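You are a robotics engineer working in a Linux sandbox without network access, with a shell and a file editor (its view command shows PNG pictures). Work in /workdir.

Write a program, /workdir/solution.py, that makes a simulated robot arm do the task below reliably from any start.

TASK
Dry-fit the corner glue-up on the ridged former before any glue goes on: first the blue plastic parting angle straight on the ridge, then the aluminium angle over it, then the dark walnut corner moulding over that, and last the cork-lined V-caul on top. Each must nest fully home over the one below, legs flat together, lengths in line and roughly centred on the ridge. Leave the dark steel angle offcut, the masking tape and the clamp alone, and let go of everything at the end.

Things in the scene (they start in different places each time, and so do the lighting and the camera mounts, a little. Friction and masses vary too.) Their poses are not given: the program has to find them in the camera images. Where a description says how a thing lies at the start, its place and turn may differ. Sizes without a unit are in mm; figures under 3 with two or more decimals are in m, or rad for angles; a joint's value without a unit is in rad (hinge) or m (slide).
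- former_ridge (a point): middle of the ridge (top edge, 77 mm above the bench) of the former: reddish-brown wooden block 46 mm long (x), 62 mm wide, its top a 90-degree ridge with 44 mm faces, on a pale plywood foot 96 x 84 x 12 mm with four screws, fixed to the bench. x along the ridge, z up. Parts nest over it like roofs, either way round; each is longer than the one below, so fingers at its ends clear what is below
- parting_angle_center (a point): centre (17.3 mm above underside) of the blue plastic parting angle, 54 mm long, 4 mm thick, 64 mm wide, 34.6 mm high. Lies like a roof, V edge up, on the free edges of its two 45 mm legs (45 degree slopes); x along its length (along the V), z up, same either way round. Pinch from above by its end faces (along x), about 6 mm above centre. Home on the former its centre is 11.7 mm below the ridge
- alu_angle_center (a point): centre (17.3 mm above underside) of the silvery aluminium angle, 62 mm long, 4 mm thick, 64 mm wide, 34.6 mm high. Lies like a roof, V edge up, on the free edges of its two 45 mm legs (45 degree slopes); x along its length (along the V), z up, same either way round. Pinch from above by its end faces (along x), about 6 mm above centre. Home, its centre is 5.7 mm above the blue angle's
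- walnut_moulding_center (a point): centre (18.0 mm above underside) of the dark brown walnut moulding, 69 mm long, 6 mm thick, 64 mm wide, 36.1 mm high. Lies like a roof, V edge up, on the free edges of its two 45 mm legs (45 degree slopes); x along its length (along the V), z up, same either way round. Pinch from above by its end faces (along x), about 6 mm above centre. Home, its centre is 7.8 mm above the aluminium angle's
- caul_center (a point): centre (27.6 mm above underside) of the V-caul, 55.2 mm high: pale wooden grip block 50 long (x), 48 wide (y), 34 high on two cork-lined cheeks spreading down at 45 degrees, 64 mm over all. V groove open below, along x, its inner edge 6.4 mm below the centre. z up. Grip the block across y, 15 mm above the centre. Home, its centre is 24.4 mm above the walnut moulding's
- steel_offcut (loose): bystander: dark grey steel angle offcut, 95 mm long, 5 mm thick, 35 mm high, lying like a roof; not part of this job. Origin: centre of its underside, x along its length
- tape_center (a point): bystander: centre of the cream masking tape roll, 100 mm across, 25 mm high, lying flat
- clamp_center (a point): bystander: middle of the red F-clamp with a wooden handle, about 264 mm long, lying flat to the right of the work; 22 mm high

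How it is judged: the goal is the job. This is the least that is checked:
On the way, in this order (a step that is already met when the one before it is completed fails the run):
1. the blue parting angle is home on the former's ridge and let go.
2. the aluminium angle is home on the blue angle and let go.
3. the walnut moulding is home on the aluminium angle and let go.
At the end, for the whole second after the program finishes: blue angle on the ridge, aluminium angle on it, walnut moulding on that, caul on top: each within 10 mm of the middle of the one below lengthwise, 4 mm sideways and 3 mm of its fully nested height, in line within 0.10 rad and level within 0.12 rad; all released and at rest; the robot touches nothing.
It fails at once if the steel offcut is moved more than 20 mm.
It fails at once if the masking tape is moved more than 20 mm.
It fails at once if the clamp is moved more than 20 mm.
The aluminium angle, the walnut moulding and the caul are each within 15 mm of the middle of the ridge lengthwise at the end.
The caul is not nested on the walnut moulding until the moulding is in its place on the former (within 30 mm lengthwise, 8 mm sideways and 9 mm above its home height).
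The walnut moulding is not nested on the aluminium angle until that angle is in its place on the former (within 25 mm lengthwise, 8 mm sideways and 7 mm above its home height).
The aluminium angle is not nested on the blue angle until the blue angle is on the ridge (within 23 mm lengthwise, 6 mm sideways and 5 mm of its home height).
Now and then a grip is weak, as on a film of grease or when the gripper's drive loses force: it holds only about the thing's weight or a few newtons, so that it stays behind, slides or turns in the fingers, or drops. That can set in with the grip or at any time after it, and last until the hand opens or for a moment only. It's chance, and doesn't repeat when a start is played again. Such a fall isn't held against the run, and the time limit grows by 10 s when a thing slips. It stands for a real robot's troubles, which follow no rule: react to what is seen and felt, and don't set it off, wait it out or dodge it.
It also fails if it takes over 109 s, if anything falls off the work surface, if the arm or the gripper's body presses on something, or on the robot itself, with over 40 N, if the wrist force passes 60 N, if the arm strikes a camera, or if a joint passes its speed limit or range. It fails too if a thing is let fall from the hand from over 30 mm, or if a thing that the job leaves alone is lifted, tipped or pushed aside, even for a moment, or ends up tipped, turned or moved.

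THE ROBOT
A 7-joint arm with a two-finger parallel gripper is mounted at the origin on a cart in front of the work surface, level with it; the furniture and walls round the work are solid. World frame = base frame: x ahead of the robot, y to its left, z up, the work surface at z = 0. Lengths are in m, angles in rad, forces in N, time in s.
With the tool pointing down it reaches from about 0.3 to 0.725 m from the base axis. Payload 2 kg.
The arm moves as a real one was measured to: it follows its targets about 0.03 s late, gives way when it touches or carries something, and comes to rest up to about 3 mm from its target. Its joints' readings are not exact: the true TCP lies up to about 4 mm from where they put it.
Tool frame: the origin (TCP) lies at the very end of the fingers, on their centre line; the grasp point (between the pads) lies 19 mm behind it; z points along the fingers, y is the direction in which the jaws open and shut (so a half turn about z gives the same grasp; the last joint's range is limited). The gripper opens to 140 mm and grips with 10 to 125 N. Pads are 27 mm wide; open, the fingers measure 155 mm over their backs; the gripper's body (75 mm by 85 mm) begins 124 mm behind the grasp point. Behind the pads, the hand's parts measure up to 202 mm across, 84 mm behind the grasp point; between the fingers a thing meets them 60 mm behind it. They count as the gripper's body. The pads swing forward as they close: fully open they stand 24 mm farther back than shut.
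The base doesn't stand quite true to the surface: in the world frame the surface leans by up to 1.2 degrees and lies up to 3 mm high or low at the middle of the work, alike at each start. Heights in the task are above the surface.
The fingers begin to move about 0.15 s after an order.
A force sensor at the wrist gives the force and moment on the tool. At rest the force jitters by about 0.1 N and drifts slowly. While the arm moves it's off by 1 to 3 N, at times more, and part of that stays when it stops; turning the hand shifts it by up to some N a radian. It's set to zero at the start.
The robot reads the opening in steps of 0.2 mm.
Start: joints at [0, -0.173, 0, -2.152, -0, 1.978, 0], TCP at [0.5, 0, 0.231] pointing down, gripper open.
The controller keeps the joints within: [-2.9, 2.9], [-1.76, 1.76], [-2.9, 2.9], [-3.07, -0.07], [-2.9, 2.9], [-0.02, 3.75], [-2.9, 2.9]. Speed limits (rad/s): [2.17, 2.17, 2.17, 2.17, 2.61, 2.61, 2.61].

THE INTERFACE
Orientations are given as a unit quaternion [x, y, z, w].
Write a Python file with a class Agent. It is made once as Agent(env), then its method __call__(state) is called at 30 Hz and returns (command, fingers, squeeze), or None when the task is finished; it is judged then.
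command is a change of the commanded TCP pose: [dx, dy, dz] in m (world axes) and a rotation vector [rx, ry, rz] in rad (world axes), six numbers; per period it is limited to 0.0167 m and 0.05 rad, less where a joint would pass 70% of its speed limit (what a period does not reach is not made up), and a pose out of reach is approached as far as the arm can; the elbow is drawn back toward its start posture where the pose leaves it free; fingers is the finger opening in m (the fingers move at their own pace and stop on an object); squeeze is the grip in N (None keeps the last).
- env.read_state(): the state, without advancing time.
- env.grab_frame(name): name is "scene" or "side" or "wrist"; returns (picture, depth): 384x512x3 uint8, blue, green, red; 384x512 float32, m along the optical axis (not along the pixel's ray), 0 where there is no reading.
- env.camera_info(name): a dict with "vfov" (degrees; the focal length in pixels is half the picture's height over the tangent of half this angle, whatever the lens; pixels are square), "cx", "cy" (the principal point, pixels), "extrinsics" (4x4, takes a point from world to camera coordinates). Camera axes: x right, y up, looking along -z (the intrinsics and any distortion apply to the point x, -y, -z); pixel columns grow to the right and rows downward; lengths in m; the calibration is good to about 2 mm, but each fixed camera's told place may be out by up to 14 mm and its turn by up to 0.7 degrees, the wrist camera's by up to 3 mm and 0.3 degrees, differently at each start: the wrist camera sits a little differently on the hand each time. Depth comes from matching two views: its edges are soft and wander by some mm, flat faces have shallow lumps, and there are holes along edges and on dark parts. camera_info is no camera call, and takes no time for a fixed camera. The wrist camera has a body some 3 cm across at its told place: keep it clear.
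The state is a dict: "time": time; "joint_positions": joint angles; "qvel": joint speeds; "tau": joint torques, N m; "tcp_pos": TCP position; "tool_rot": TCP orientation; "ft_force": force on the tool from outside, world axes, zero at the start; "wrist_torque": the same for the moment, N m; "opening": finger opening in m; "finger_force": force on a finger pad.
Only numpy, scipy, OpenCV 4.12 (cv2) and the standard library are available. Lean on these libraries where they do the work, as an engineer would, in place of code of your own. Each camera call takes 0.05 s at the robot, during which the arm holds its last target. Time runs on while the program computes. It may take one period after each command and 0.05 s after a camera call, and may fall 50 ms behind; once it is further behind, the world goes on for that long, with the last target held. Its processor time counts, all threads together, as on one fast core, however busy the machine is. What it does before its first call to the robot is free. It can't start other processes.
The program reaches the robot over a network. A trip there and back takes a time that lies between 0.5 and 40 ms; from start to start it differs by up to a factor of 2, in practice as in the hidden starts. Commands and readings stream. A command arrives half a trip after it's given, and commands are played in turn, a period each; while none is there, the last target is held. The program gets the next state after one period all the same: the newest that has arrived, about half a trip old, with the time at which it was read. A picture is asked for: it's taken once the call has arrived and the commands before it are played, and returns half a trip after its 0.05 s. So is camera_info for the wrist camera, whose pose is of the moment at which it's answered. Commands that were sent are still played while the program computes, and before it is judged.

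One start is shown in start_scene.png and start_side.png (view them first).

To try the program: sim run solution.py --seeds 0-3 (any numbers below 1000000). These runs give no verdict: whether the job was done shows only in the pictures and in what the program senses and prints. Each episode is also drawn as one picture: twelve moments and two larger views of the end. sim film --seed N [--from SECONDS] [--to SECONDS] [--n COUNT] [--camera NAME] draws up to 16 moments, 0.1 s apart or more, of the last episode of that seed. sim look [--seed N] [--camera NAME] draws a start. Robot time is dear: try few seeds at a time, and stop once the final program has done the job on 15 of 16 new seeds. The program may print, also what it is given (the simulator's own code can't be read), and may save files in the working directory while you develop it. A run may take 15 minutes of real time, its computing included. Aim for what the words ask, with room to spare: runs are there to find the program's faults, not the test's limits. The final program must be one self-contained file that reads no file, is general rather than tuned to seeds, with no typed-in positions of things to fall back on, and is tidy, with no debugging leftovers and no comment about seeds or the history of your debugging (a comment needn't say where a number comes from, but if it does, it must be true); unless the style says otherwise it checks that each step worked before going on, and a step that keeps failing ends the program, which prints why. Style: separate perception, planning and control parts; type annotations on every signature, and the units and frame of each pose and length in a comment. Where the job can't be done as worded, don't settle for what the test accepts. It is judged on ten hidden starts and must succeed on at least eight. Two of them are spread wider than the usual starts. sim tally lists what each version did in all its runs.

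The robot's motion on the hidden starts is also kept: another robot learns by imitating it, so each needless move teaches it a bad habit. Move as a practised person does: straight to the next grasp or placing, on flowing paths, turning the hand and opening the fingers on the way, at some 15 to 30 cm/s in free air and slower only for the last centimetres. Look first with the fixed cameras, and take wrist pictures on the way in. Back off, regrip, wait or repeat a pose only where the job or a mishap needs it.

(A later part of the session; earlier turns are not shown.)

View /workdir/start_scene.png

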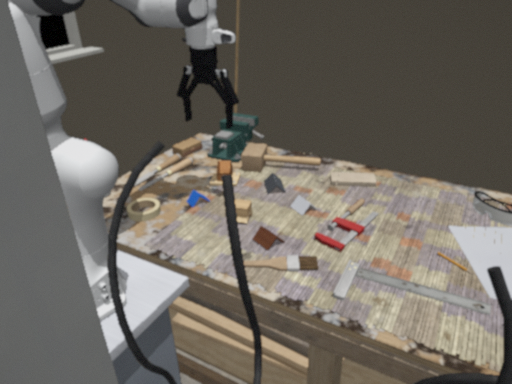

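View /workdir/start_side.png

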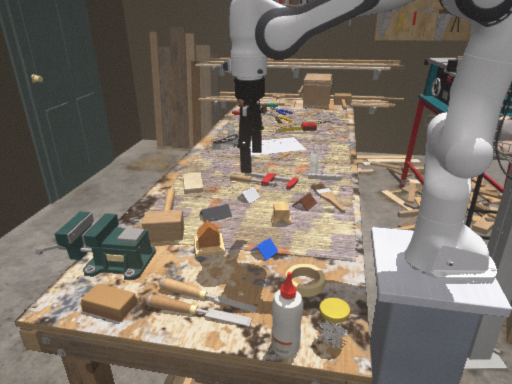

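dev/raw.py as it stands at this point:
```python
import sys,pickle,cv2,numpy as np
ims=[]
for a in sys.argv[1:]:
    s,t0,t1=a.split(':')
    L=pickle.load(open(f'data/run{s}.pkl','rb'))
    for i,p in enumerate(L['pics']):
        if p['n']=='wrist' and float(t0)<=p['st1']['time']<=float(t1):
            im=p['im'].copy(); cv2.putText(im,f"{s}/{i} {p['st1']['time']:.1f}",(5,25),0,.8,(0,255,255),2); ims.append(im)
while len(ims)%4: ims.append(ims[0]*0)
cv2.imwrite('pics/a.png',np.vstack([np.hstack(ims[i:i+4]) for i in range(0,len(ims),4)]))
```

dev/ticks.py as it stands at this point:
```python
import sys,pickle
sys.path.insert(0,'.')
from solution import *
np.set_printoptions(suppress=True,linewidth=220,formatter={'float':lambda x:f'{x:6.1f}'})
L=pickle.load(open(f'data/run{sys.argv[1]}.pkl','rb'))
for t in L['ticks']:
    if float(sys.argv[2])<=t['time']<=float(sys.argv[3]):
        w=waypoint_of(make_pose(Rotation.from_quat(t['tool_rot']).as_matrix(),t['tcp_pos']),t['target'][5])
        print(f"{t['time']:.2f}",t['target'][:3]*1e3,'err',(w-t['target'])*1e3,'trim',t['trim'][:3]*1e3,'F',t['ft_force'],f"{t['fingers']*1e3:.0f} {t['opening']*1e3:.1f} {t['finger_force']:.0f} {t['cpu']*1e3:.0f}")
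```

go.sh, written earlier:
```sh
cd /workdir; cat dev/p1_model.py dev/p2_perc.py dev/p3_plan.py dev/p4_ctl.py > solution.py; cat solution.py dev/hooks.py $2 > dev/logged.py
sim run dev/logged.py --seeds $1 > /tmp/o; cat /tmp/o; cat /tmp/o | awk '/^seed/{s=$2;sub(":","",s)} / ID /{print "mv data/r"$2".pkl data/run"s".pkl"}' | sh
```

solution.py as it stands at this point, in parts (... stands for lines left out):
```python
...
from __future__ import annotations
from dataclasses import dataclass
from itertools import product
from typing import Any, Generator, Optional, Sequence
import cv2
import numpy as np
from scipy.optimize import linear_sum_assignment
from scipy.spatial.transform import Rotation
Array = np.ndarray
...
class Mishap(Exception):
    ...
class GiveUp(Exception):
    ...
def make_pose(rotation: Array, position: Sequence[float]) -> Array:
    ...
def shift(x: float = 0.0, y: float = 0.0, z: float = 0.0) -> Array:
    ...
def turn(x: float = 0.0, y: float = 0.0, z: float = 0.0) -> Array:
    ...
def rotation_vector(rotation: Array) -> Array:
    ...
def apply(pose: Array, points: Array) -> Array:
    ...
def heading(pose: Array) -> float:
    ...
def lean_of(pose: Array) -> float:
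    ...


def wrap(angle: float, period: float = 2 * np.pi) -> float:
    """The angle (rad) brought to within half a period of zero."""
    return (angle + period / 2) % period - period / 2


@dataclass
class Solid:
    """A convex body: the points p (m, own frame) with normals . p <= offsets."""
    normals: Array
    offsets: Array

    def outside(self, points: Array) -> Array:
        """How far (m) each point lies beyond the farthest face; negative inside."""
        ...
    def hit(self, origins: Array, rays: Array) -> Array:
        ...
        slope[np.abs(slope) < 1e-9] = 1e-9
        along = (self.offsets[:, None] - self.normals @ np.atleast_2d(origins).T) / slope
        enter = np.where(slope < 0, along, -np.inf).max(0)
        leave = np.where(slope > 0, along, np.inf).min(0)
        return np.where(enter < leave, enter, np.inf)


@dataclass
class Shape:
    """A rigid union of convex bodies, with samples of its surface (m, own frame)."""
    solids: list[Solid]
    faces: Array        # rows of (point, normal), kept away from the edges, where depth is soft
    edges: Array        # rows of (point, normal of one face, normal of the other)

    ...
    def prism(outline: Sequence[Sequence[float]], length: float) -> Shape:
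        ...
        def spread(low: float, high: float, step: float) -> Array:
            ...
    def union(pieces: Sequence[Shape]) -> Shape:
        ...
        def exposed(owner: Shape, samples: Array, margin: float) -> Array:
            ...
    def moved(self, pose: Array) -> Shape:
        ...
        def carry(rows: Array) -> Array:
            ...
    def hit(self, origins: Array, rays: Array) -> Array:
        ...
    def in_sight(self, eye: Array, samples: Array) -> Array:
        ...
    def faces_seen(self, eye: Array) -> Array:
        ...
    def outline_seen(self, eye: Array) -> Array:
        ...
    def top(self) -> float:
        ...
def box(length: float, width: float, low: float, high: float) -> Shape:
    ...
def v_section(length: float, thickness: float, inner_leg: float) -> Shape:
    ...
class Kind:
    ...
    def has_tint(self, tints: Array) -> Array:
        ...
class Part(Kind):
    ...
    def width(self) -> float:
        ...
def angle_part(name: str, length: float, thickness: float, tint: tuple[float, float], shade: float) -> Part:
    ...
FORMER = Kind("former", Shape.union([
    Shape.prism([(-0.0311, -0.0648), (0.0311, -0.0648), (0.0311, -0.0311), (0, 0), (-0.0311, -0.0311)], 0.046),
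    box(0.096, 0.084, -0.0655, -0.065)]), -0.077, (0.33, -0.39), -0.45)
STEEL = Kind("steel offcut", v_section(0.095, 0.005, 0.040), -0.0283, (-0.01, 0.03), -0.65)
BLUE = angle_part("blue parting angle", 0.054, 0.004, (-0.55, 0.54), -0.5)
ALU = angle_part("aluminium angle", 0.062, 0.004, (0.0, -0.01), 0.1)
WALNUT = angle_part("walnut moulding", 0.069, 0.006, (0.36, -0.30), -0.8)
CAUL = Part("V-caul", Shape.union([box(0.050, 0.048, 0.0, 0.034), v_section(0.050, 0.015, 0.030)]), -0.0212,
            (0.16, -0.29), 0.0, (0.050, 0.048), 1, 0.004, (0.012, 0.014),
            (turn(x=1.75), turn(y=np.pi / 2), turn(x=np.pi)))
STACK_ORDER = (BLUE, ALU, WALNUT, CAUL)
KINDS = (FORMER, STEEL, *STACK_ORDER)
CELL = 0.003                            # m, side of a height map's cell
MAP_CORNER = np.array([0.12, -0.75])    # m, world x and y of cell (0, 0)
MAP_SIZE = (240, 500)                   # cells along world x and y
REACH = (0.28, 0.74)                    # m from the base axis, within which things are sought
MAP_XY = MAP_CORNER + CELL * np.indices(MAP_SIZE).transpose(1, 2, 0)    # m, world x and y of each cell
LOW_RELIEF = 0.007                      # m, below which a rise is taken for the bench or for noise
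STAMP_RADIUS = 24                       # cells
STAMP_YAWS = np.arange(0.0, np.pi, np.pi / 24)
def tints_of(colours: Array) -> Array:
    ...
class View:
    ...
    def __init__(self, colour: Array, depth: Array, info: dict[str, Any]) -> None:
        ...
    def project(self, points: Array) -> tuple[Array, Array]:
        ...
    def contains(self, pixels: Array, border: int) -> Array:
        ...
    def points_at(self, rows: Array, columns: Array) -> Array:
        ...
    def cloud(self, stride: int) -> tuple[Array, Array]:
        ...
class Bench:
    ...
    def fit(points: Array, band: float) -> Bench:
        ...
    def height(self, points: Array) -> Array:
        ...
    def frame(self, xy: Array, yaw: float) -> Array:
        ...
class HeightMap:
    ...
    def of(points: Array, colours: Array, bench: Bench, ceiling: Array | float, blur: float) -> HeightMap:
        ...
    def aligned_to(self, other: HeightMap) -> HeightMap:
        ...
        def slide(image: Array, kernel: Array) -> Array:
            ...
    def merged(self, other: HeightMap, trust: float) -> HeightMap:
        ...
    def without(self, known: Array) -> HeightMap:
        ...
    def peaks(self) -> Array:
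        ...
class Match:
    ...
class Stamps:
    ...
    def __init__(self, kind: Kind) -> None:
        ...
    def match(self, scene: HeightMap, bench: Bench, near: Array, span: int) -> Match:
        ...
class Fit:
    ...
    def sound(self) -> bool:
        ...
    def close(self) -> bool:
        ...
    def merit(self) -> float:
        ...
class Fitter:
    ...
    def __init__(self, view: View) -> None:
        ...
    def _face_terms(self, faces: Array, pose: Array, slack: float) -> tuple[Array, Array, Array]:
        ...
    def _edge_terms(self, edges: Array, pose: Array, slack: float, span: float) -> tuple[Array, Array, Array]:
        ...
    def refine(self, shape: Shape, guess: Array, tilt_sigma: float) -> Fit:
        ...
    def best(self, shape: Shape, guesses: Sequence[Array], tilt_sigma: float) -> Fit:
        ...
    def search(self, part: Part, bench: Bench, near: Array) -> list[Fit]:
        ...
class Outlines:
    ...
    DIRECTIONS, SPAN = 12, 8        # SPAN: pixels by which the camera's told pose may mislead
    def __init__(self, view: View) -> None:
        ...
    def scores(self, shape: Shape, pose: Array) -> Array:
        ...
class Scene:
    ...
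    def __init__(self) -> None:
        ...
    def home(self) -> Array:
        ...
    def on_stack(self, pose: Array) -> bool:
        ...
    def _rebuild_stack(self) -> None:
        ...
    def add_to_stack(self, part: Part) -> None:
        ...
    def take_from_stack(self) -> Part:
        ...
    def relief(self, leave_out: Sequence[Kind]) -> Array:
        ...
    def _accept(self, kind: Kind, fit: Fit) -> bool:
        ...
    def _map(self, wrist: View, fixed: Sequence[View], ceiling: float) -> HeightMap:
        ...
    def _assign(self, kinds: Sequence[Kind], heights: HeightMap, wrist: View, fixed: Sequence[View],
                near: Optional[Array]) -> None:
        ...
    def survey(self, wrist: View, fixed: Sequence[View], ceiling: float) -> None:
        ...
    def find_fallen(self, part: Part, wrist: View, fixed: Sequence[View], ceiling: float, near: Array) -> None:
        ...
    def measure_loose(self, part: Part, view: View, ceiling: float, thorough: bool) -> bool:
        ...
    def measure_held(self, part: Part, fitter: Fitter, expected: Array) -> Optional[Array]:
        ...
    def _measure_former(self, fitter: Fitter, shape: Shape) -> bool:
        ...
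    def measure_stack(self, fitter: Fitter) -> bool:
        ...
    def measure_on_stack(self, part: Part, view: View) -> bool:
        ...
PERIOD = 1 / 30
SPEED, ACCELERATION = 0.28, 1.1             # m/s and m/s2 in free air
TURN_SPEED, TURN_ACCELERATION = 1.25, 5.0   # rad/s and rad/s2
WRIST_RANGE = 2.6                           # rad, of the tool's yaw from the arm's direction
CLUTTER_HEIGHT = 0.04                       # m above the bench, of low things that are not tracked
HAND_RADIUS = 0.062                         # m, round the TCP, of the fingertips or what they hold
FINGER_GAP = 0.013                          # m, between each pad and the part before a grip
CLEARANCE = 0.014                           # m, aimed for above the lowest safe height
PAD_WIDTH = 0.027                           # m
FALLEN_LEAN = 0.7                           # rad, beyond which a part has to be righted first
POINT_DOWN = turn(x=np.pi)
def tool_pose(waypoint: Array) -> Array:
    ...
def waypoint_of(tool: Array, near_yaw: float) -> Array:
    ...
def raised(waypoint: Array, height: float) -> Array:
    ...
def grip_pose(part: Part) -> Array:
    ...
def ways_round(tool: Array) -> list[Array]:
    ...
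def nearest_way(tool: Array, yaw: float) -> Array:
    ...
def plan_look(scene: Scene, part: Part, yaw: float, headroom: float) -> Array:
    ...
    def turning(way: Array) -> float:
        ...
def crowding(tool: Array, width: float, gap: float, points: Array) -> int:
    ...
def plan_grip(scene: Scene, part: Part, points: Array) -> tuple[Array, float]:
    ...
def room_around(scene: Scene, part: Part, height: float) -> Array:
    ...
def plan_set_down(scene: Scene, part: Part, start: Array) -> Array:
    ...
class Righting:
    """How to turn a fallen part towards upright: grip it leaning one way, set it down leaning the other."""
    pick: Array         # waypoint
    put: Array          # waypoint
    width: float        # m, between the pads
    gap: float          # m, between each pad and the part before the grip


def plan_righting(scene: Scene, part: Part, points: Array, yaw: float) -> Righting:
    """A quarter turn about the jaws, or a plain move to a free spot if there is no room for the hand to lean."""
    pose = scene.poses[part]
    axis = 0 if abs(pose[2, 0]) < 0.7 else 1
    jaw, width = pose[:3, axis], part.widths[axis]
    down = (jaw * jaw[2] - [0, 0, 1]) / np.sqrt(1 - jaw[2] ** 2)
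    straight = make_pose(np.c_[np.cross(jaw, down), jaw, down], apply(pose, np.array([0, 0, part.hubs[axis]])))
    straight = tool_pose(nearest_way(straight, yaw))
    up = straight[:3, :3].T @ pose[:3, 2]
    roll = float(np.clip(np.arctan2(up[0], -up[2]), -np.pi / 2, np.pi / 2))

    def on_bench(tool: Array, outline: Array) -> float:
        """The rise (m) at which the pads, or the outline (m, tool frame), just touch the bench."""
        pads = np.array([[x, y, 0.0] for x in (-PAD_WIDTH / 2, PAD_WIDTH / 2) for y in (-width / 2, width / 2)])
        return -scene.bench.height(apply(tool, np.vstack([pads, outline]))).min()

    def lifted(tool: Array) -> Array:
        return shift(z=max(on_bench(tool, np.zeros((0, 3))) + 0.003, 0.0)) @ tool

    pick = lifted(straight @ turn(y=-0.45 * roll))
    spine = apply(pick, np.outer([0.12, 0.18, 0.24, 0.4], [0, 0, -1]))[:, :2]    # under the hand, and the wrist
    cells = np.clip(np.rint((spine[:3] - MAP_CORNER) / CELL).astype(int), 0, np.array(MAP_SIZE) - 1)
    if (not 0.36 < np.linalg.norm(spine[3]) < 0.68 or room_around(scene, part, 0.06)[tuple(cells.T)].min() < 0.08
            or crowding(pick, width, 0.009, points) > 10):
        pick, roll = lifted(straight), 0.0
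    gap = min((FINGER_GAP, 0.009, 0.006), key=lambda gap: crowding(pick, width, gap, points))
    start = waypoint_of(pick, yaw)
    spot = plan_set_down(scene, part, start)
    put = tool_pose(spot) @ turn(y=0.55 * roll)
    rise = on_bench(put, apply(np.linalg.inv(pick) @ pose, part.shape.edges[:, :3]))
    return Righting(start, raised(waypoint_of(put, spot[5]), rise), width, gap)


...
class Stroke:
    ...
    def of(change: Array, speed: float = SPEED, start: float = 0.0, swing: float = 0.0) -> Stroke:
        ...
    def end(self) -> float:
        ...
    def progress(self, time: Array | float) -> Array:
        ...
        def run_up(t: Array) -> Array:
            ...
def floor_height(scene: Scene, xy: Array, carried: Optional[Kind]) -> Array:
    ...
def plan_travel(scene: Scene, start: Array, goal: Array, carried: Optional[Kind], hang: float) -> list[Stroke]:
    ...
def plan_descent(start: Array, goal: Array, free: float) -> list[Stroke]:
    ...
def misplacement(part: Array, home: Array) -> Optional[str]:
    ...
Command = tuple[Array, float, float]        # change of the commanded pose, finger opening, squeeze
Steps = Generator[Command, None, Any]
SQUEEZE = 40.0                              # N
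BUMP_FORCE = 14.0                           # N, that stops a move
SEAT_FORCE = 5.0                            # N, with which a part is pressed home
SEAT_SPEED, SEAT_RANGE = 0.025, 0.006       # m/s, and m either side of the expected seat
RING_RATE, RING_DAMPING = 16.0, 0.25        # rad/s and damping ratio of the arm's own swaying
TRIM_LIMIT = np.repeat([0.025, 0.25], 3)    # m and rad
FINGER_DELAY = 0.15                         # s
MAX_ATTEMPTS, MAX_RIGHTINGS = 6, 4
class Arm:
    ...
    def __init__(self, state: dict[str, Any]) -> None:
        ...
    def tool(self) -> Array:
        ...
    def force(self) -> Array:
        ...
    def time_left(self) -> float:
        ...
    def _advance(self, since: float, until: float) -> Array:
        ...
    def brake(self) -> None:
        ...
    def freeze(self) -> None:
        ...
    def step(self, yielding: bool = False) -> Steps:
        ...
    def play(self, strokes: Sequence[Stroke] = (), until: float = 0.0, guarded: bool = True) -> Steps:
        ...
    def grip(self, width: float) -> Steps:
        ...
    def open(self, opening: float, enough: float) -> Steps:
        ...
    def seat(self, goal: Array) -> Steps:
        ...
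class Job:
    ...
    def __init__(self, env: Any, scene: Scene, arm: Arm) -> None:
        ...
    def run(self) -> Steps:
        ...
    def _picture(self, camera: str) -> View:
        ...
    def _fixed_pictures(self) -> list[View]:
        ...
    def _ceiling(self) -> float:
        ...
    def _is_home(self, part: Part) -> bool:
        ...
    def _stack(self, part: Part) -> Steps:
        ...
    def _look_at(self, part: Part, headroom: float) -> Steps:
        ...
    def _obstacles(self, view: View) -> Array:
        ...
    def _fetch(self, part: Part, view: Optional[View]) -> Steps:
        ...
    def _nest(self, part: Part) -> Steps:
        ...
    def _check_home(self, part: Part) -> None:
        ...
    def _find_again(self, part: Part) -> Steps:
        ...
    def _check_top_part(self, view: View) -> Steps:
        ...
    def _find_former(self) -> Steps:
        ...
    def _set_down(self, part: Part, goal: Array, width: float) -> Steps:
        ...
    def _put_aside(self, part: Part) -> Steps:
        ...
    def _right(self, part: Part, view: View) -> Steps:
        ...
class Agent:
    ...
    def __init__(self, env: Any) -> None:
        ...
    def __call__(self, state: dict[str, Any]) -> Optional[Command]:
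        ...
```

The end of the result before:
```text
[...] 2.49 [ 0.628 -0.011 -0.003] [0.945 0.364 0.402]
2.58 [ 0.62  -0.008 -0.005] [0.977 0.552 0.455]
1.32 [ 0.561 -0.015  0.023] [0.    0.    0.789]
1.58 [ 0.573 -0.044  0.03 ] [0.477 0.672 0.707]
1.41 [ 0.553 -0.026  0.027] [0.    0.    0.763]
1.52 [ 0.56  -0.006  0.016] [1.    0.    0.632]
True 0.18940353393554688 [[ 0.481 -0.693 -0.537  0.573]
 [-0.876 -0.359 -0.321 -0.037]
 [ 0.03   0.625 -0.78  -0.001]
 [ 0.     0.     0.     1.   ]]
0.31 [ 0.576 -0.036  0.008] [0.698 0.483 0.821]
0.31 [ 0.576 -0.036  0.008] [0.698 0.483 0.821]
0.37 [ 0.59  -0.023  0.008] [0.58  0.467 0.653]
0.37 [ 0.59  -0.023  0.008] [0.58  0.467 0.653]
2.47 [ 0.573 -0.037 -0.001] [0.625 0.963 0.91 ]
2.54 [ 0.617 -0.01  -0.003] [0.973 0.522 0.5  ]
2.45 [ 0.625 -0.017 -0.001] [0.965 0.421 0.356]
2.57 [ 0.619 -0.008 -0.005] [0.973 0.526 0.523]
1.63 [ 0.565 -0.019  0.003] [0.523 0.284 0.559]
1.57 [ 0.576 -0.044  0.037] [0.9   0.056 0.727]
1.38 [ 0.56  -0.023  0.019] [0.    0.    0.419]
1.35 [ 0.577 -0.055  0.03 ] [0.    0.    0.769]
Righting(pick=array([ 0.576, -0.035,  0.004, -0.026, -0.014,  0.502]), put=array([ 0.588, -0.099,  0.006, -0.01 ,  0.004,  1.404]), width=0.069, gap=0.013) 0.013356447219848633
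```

```bash
cd /workdir; cat > dev/tumble.py <<'E'

_src=open('/workdir/solution.py').read(); _src=_src[_src.index('def plan_righting'):_src.index('@dataclass\nclass Stroke')]
exec(_src.replace('def plan_righting(scene: Scene,','def _tumble(AX,RO,scene: Scene,').replace('axis = 0 if abs(pose[2, 0]) < 0.7 else 1','axis=AX').replace('roll = float(np.clip(np.arctan2(up[0], -up[2]), -np.pi / 2, np.pi / 2))','roll=RO'))
_stk=Job._stack; _todo=None
def _stack(s,part):
    global _todo
    if _todo is None:
        _todo={BLUE:0,ALU:1,CAUL:0} if s.scene.poses[BLUE][1,3]>0 else {BLUE:1,WALNUT:0,CAUL:1}
    if part in _todo:
        ax=_todo.pop(part)
        for _ in range(2):
            view=yield from s._look_at(part,.05)
            P=[_tumble(ax,r,s.scene,part,s._obstacles(view),s.arm.target[5]) for r in(1.57,-1.57)]
            plan=max(P,key=lambda p:np.linalg.norm(p.pick[3:5]))
            s.arm.fingers=plan.width+2*plan.gap
            yield from s.arm.play(plan_travel(s.scene,s.arm.target,raised(plan.pick,.075),None,.01))
            yield from s.arm.play(plan_descent(s.arm.target,plan.pick,0.),until=.15)
            yield from s.arm.grip(plan.width); yield from s._set_down(part,plan.put,plan.width)
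            if np.linalg.norm(plan.pick[3:5])>.3: break
        print('  TUMBLED',part.name,ax,round(s.arm.state['time'],1)); raise Mishap('test')
    yield from _stk(s,part)
Job._stack=_stack
E
sh dev/go.sh 12-13 dev/tumble.py| grep -v -e drawn -e ID
```

```text
seed 12: ran (74.04 s, 2.51 s of it while the program computed)
  peaks (forces smoothed over 0.04 s; joint_speed as a share of its limit): {'wrist_N': 7.32, 'joint_speed': 0.7}
  printed:
      seat [ 0.3 -0.  -5.5] [-0.1  0.2 -0. ]
      TUMBLED blue parting angle 0 8.7
    8.7 s, blue parting angle: test.
      placed 8.6 [292.3  41.5 -47.8] [-1.00e-03  2.00e-03 -1.05e+00]
    10.6 s, blue parting angle: it has fallen over and is being righted.
      seat [ 0.3  0.  -5.1] [-0.3 -0.2  0.3]
      seat [-0.6  0.2  0.5] [-3.3  0.9  6.5]
      placed 23.4 [ 0.7  0.  -0.1] [ 0.021 -0.019  0.007]
    27.9 s, aluminium angle: the fingers closed to 51 mm.
      placed 28.9 [121.8  27.1 -52.7] [ 0.009  0.011 -1.287]
      seat [ 0.7 -0.3 -3.9] [-0.9 -0.3  2.8]
      placed 34.5 [0.4 0.1 0.3] [ 0.016 -0.008  0.009]
      placed 34.5 [  -4.5 -134.4  -59.5] [-0.001  0.    -0.258]
      seat [ 0.5 -0.2 -3. ] [-2.   1.   6.4]
      placed 39.0 [-0.3 -0.4 -0.2] [ 0.03  -0.007  0.004]
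      seat [ 0.3 -0.1 -2.5] [-1.3  1.1  5.1]
      seat [ 0.3 -0.2 -5.5] [-0.4 -0.2 -1. ]
      TUMBLED V-caul 0 51.9
    51.9 s, V-caul: test.
      placed 51.9 [-200.3   38.4  -74.5] [-0.001  0.001 -0.394]
    53.9 s, V-caul: it has fallen over and is being righted.
      seat [ 0.3 -0.4 -2.3] [-1.5  0.5  4.8]
    58.5 s, V-caul: it has fallen over and is being righted.
      seat [ 0.2 -0.5 -2.2] [-1.3  0.5  5.1]
    63.1 s, V-caul: it has fallen over and is being righted.
      seat [ 0.3 -0.5 -2. ] [-1.1  0.6  5. ]
    67.7 s, V-caul: it has fallen over and is being righted.
      seat [ 0.3 -0.4 -2. ] [-1.5  0.5  5.5]
    Stopped: the V-caul cannot be set upright.
seed 13: ran (69.14 s, 1.36 s of it while the program computed)
  peaks (forces smoothed over 0.04 s; joint_speed as a share of its limit): {'wrist_N': 6.38, 'joint_speed': 0.64}
  printed:
      seat [ 1.  -0.5 -3.6] [-0.2  0.7  3.1]
      TUMBLED blue parting angle 0 8.9
    8.9 s, blue parting angle: test.
      placed 8.9 [ -1.  189.  -49.9] [-0.004  0.002 -1.141]
    10.9 s, blue parting angle: it has fallen over and is being righted.
      seat [ 0.9  1.1 -2.2] [-0.2 -0.9  4.4]
      seat [ 0.9 -0.4 -4. ] [0.3 0.3 2.6]
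      placed 23.9 [ 0.2 -1.1  0.3] [ 0.018 -0.009 -0.001]
    28.6 s, aluminium angle: the fingers closed to 51 mm.
      placed 29.6 [-313.7   -3.8  -55.4] [ 0.003 -0.025  0.449]
      seat [0.2 0.1 0.1] [-2.3  0.   6.2]
      placed 35.6 [ 0.3 -0.8  0.3] [ 0.01  -0.011 -0.001]
      placed 35.6 [-133.8   44.8  -61.7] [ 0.003 -0.019 -1.448]
      seat [ 0.1 -0.2  0.2] [-1.4  0.4  5.9]
      placed 41.2 [-0.  -1.1  0. ] [ 0.023 -0.008 -0.01 ]
      seat [ 0.7 -0.8 -4.3] [0.3 0.3 1.2]
      TUMBLED V-caul 0 50.5
    50.5 s, V-caul: test.
      placed 50.4 [-181.   153.6  -77.4] [-1.000e-03  1.000e-03 -1.412e+00]
    52.9 s, V-caul: it has fallen over and is being righted.
      seat [1.2 0.4 1.6] [-1.4 -1.4  4.8]
      seat [ 0.3 -1.   0.8] [-1.4 -0.9  4.8]
      placed 67.1 [-0.7 -0.7  0.4] [ 0.004 -0.028 -0.009]
    All four parts are nested on the former.
2 run
```

```bash
cd /workdir; python3 dev/raw.py 12:9:22 12:26:30 12:53:64 13:52:64; python3 dev/ticks.py 12 27.3 28.0 | cut -c 1-30,105-; python3 dev/ticks.py 12 54 57 | awk 'NR%4==0'
```

View /workdir/pics/a.png

```text
27.30 [ 530.3  -84.3   49.5] e F [  -0.0   -0.3    0.6] 76 76.0 0 0
27.33 [ 530.3  -84.3   44.5] e F [   0.0    0.1   -0.2] 76 76.0 0 0
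27.37 [ 530.3  -84.3   39.5] e F [  -0.0    0.2   -0.1] 76 76.0 0 0
27.40 [ 530.3  -84.3   34.5] e F [   0.3    0.1   -0.0] 76 76.0 0 0
27.43 [ 530.3  -84.3   29.5] e F [  -0.8    0.3    0.4] 76 76.0 0 1
27.47 [ 530.3  -84.3   24.5] e F [   0.1    0.6    0.1] 76 76.0 0 1
27.50 [ 530.3  -84.3   19.5] e F [  -0.6    0.7    0.3] 76 76.0 0 0
27.53 [ 530.3  -84.3   14.6] e F [  -1.2    0.6   -0.4] 76 76.0 0 0
27.57 [ 530.3  -84.3   10.3] e F [  -0.9    0.3   -0.8] 76 76.0 0 0
27.60 [ 530.3  -84.3    6.9] e F [  -1.5    0.4   -1.4] 50 76.0 0 0
27.63 [ 530.3  -84.3    4.8] e F [  -1.3    0.6   -2.3] 50 76.0 0 0
27.67 [ 530.3  -84.3    3.7] e F [  -0.6    0.4   -1.5] 50 76.0 0 0
27.70 [ 530.3  -84.3    3.4] e F [  -0.9    0.3   -1.1] 50 76.0 0 0
27.73 [ 530.3  -84.3    3.4] e F [  -0.6    0.0   -0.2] 50 76.0 0 0
27.77 [ 530.3  -84.3    3.4] e F [  -0.7    0.2    0.4] 50 73.7 0 0
27.80 [ 530.3  -84.3    3.4] e F [  -0.8    0.2   -0.0] 50 66.0 0 0
27.83 [ 530.3  -84.3    3.4] e F [  -0.8    0.2    0.1] 50 57.8 0 0
27.87 [ 530.3  -84.3    3.4] e F [  -1.3    0.1    2.5] 50 51.4 10 0
27.90 [ 530.3  -84.3    3.4] e F [  -0.9    0.1    1.8] 50 50.7 14 0
27.93 [ 530.3  -84.3    3.4] e F [  -0.6    0.3    1.9] 88 50.7 15 0
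27.97 [ 530.3  -84.3    3.4] e F [  -0.8    0.1    1.9] 88 50.7 15 0
28.00 [ 530.3  -84.3    3.4] e F [  -0.7    0.2    2.0] 88 50.7 15 0
54.33 [ 401.0 -377.5  120.9] err [  -0.1    2.7    4.0   -6.4    4.5   -1.1] trim [  -0.1    1.2   -0.3] F [  -0.1    0.5    1.8] 76 74.1 0 0
54.47 [ 401.4 -377.5  106.3] err [  -1.3   -0.5    2.9    1.0    2.3   -1.1] trim [   0.3    0.5   -0.2] F [  -1.5   -1.3   -1.9] 76 76.0 0 1
54.60 [ 401.4 -377.5  104.8] err [   1.0    0.0   -0.2   -1.5    0.1    2.8] trim [   0.2    0.9   -0.2] F [   0.0    0.5    0.0] 76 76.0 0 1
54.73 [ 401.4 -377.5  104.0] err [   0.6   -0.1    0.4   -0.5   -0.5    0.8] trim [  -0.3    0.8   -0.1] F [  -0.5   -0.8    0.4] 76 76.0 0 0
54.87 [ 401.4 -377.5   90.8] err [  -0.8    0.7    5.3    0.9    0.6   -1.1] trim [  -0.1    0.7    0.0] F [  -1.0   -0.8    0.8] 76 76.0 0 0
55.00 [ 401.4 -377.5   70.8] err [  -0.4    0.7    5.1    0.1    2.1   -0.6] trim [   0.2    0.3    0.1] F [  -0.5   -0.3   -0.2] 76 76.0 0 0
55.13 [ 401.4 -377.5   50.8] err [  -0.2    0.1    4.8   -0.1    0.9   -0.5] trim [   0.4    0.1    0.2] F [  -0.9    0.3   -0.2] 76 76.0 0 1
55.27 [ 401.4 -377.5   33.2] err [  -0.2   -0.1    4.0   -0.4    0.2   -0.1] trim [   0.5    0.1    0.3] F [  -0.2   -0.2   -1.3] 36 76.0 0 1
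55.40 [ 401.4 -377.5   29.8] err [   0.6   -0.5    0.8   -1.5   -1.1   -0.0] trim [   0.3    0.3    0.1] F [   0.1    0.1   -0.2] 36 76.0 0 1
55.53 [ 401.4 -377.5   29.8] err [   0.5   -0.2    0.6   -0.0   -1.6   -0.3] trim [   0.1    0.5   -0.2] F [  -0.5    0.3    2.5] 36 49.6 5 0
55.67 [ 401.6 -377.7   31.7] err [   0.9   -0.2   -0.7    4.0   -5.4   -5.0] trim [  -0.3    0.7   -0.5] F [  -0.4    0.2   -2.0] 36 48.3 40 0
55.80 [ 402.0 -378.0   48.4] err [   1.4   -0.7   -7.2   -0.5   -4.8    3.3] trim [  -1.0    1.1   -0.5] F [  -0.3    0.1   -4.1] 36 48.3 40 0
55.93 [ 402.0 -378.0   72.5] err [   1.2    0.7   -6.0   -0.0   -4.6   -0.2] trim [  -1.8    0.9   -0.5] F [  -0.0   -0.9   -0.8] 36 48.3 40 1
56.07 [ 402.0 -378.0   82.8] err [  -0.5    0.3   -1.5    2.1   -0.7   -0.1] trim [  -1.8    0.7   -0.6] F [  -0.2    0.0    1.2] 36 48.3 40 0
56.20 [ 402.0 -378.0   82.3] err [  -0.4    0.7   -0.4    1.6    1.5    0.2] trim [  -1.6    0.4   -0.1] F [  -0.0    0.4   -0.5] 36 48.3 40 0
56.33 [ 402.0 -378.0   69.1] err [  -1.3    1.0    4.9    3.2    4.0   -0.3] trim [  -1.1   -0.2    0.2] F [  -0.1   -0.1    0.3] 36 48.3 40 0
56.47 [ 402.0 -378.0   49.3] err [  -1.2    0.2    4.6    0.4    4.1    0.4] trim [  -0.4   -0.4    0.3] F [  -0.6    0.7   -1.4] 36 48.3 40 0
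56.60 [ 402.0 -378.0   37.3] err [  -0.6   -0.5    1.5   -2.2    2.7    0.8] trim [   0.0   -0.3    0.5] F [  -0.5    0.7   -2.3] 36 48.3 40 0
56.73 [ 402.0 -378.0   33.8] err [  -0.1   -0.6    1.4   -1.7    0.3   -1.2] trim [   0.1    0.0    0.5] F [  -0.7   -0.2   -0.7] 36 48.3 40 0
56.87 [ 402.0 -378.0   30.4] err [  -0.1   -0.1    1.7   -0.7    0.6   -0.8] trim [   0.2    0.2    0.1] F [  -0.4    0.2   -0.5] 36 48.3 40 0
57.00 [ 402.0 -378.0   27.5] err [   0.3   -0.5    3.3   -0.9   -0.8   -1.3] trim [   0.2    0.2    0.1] F [  -1.3    0.5    3.7] 36 48.3 41 0
```

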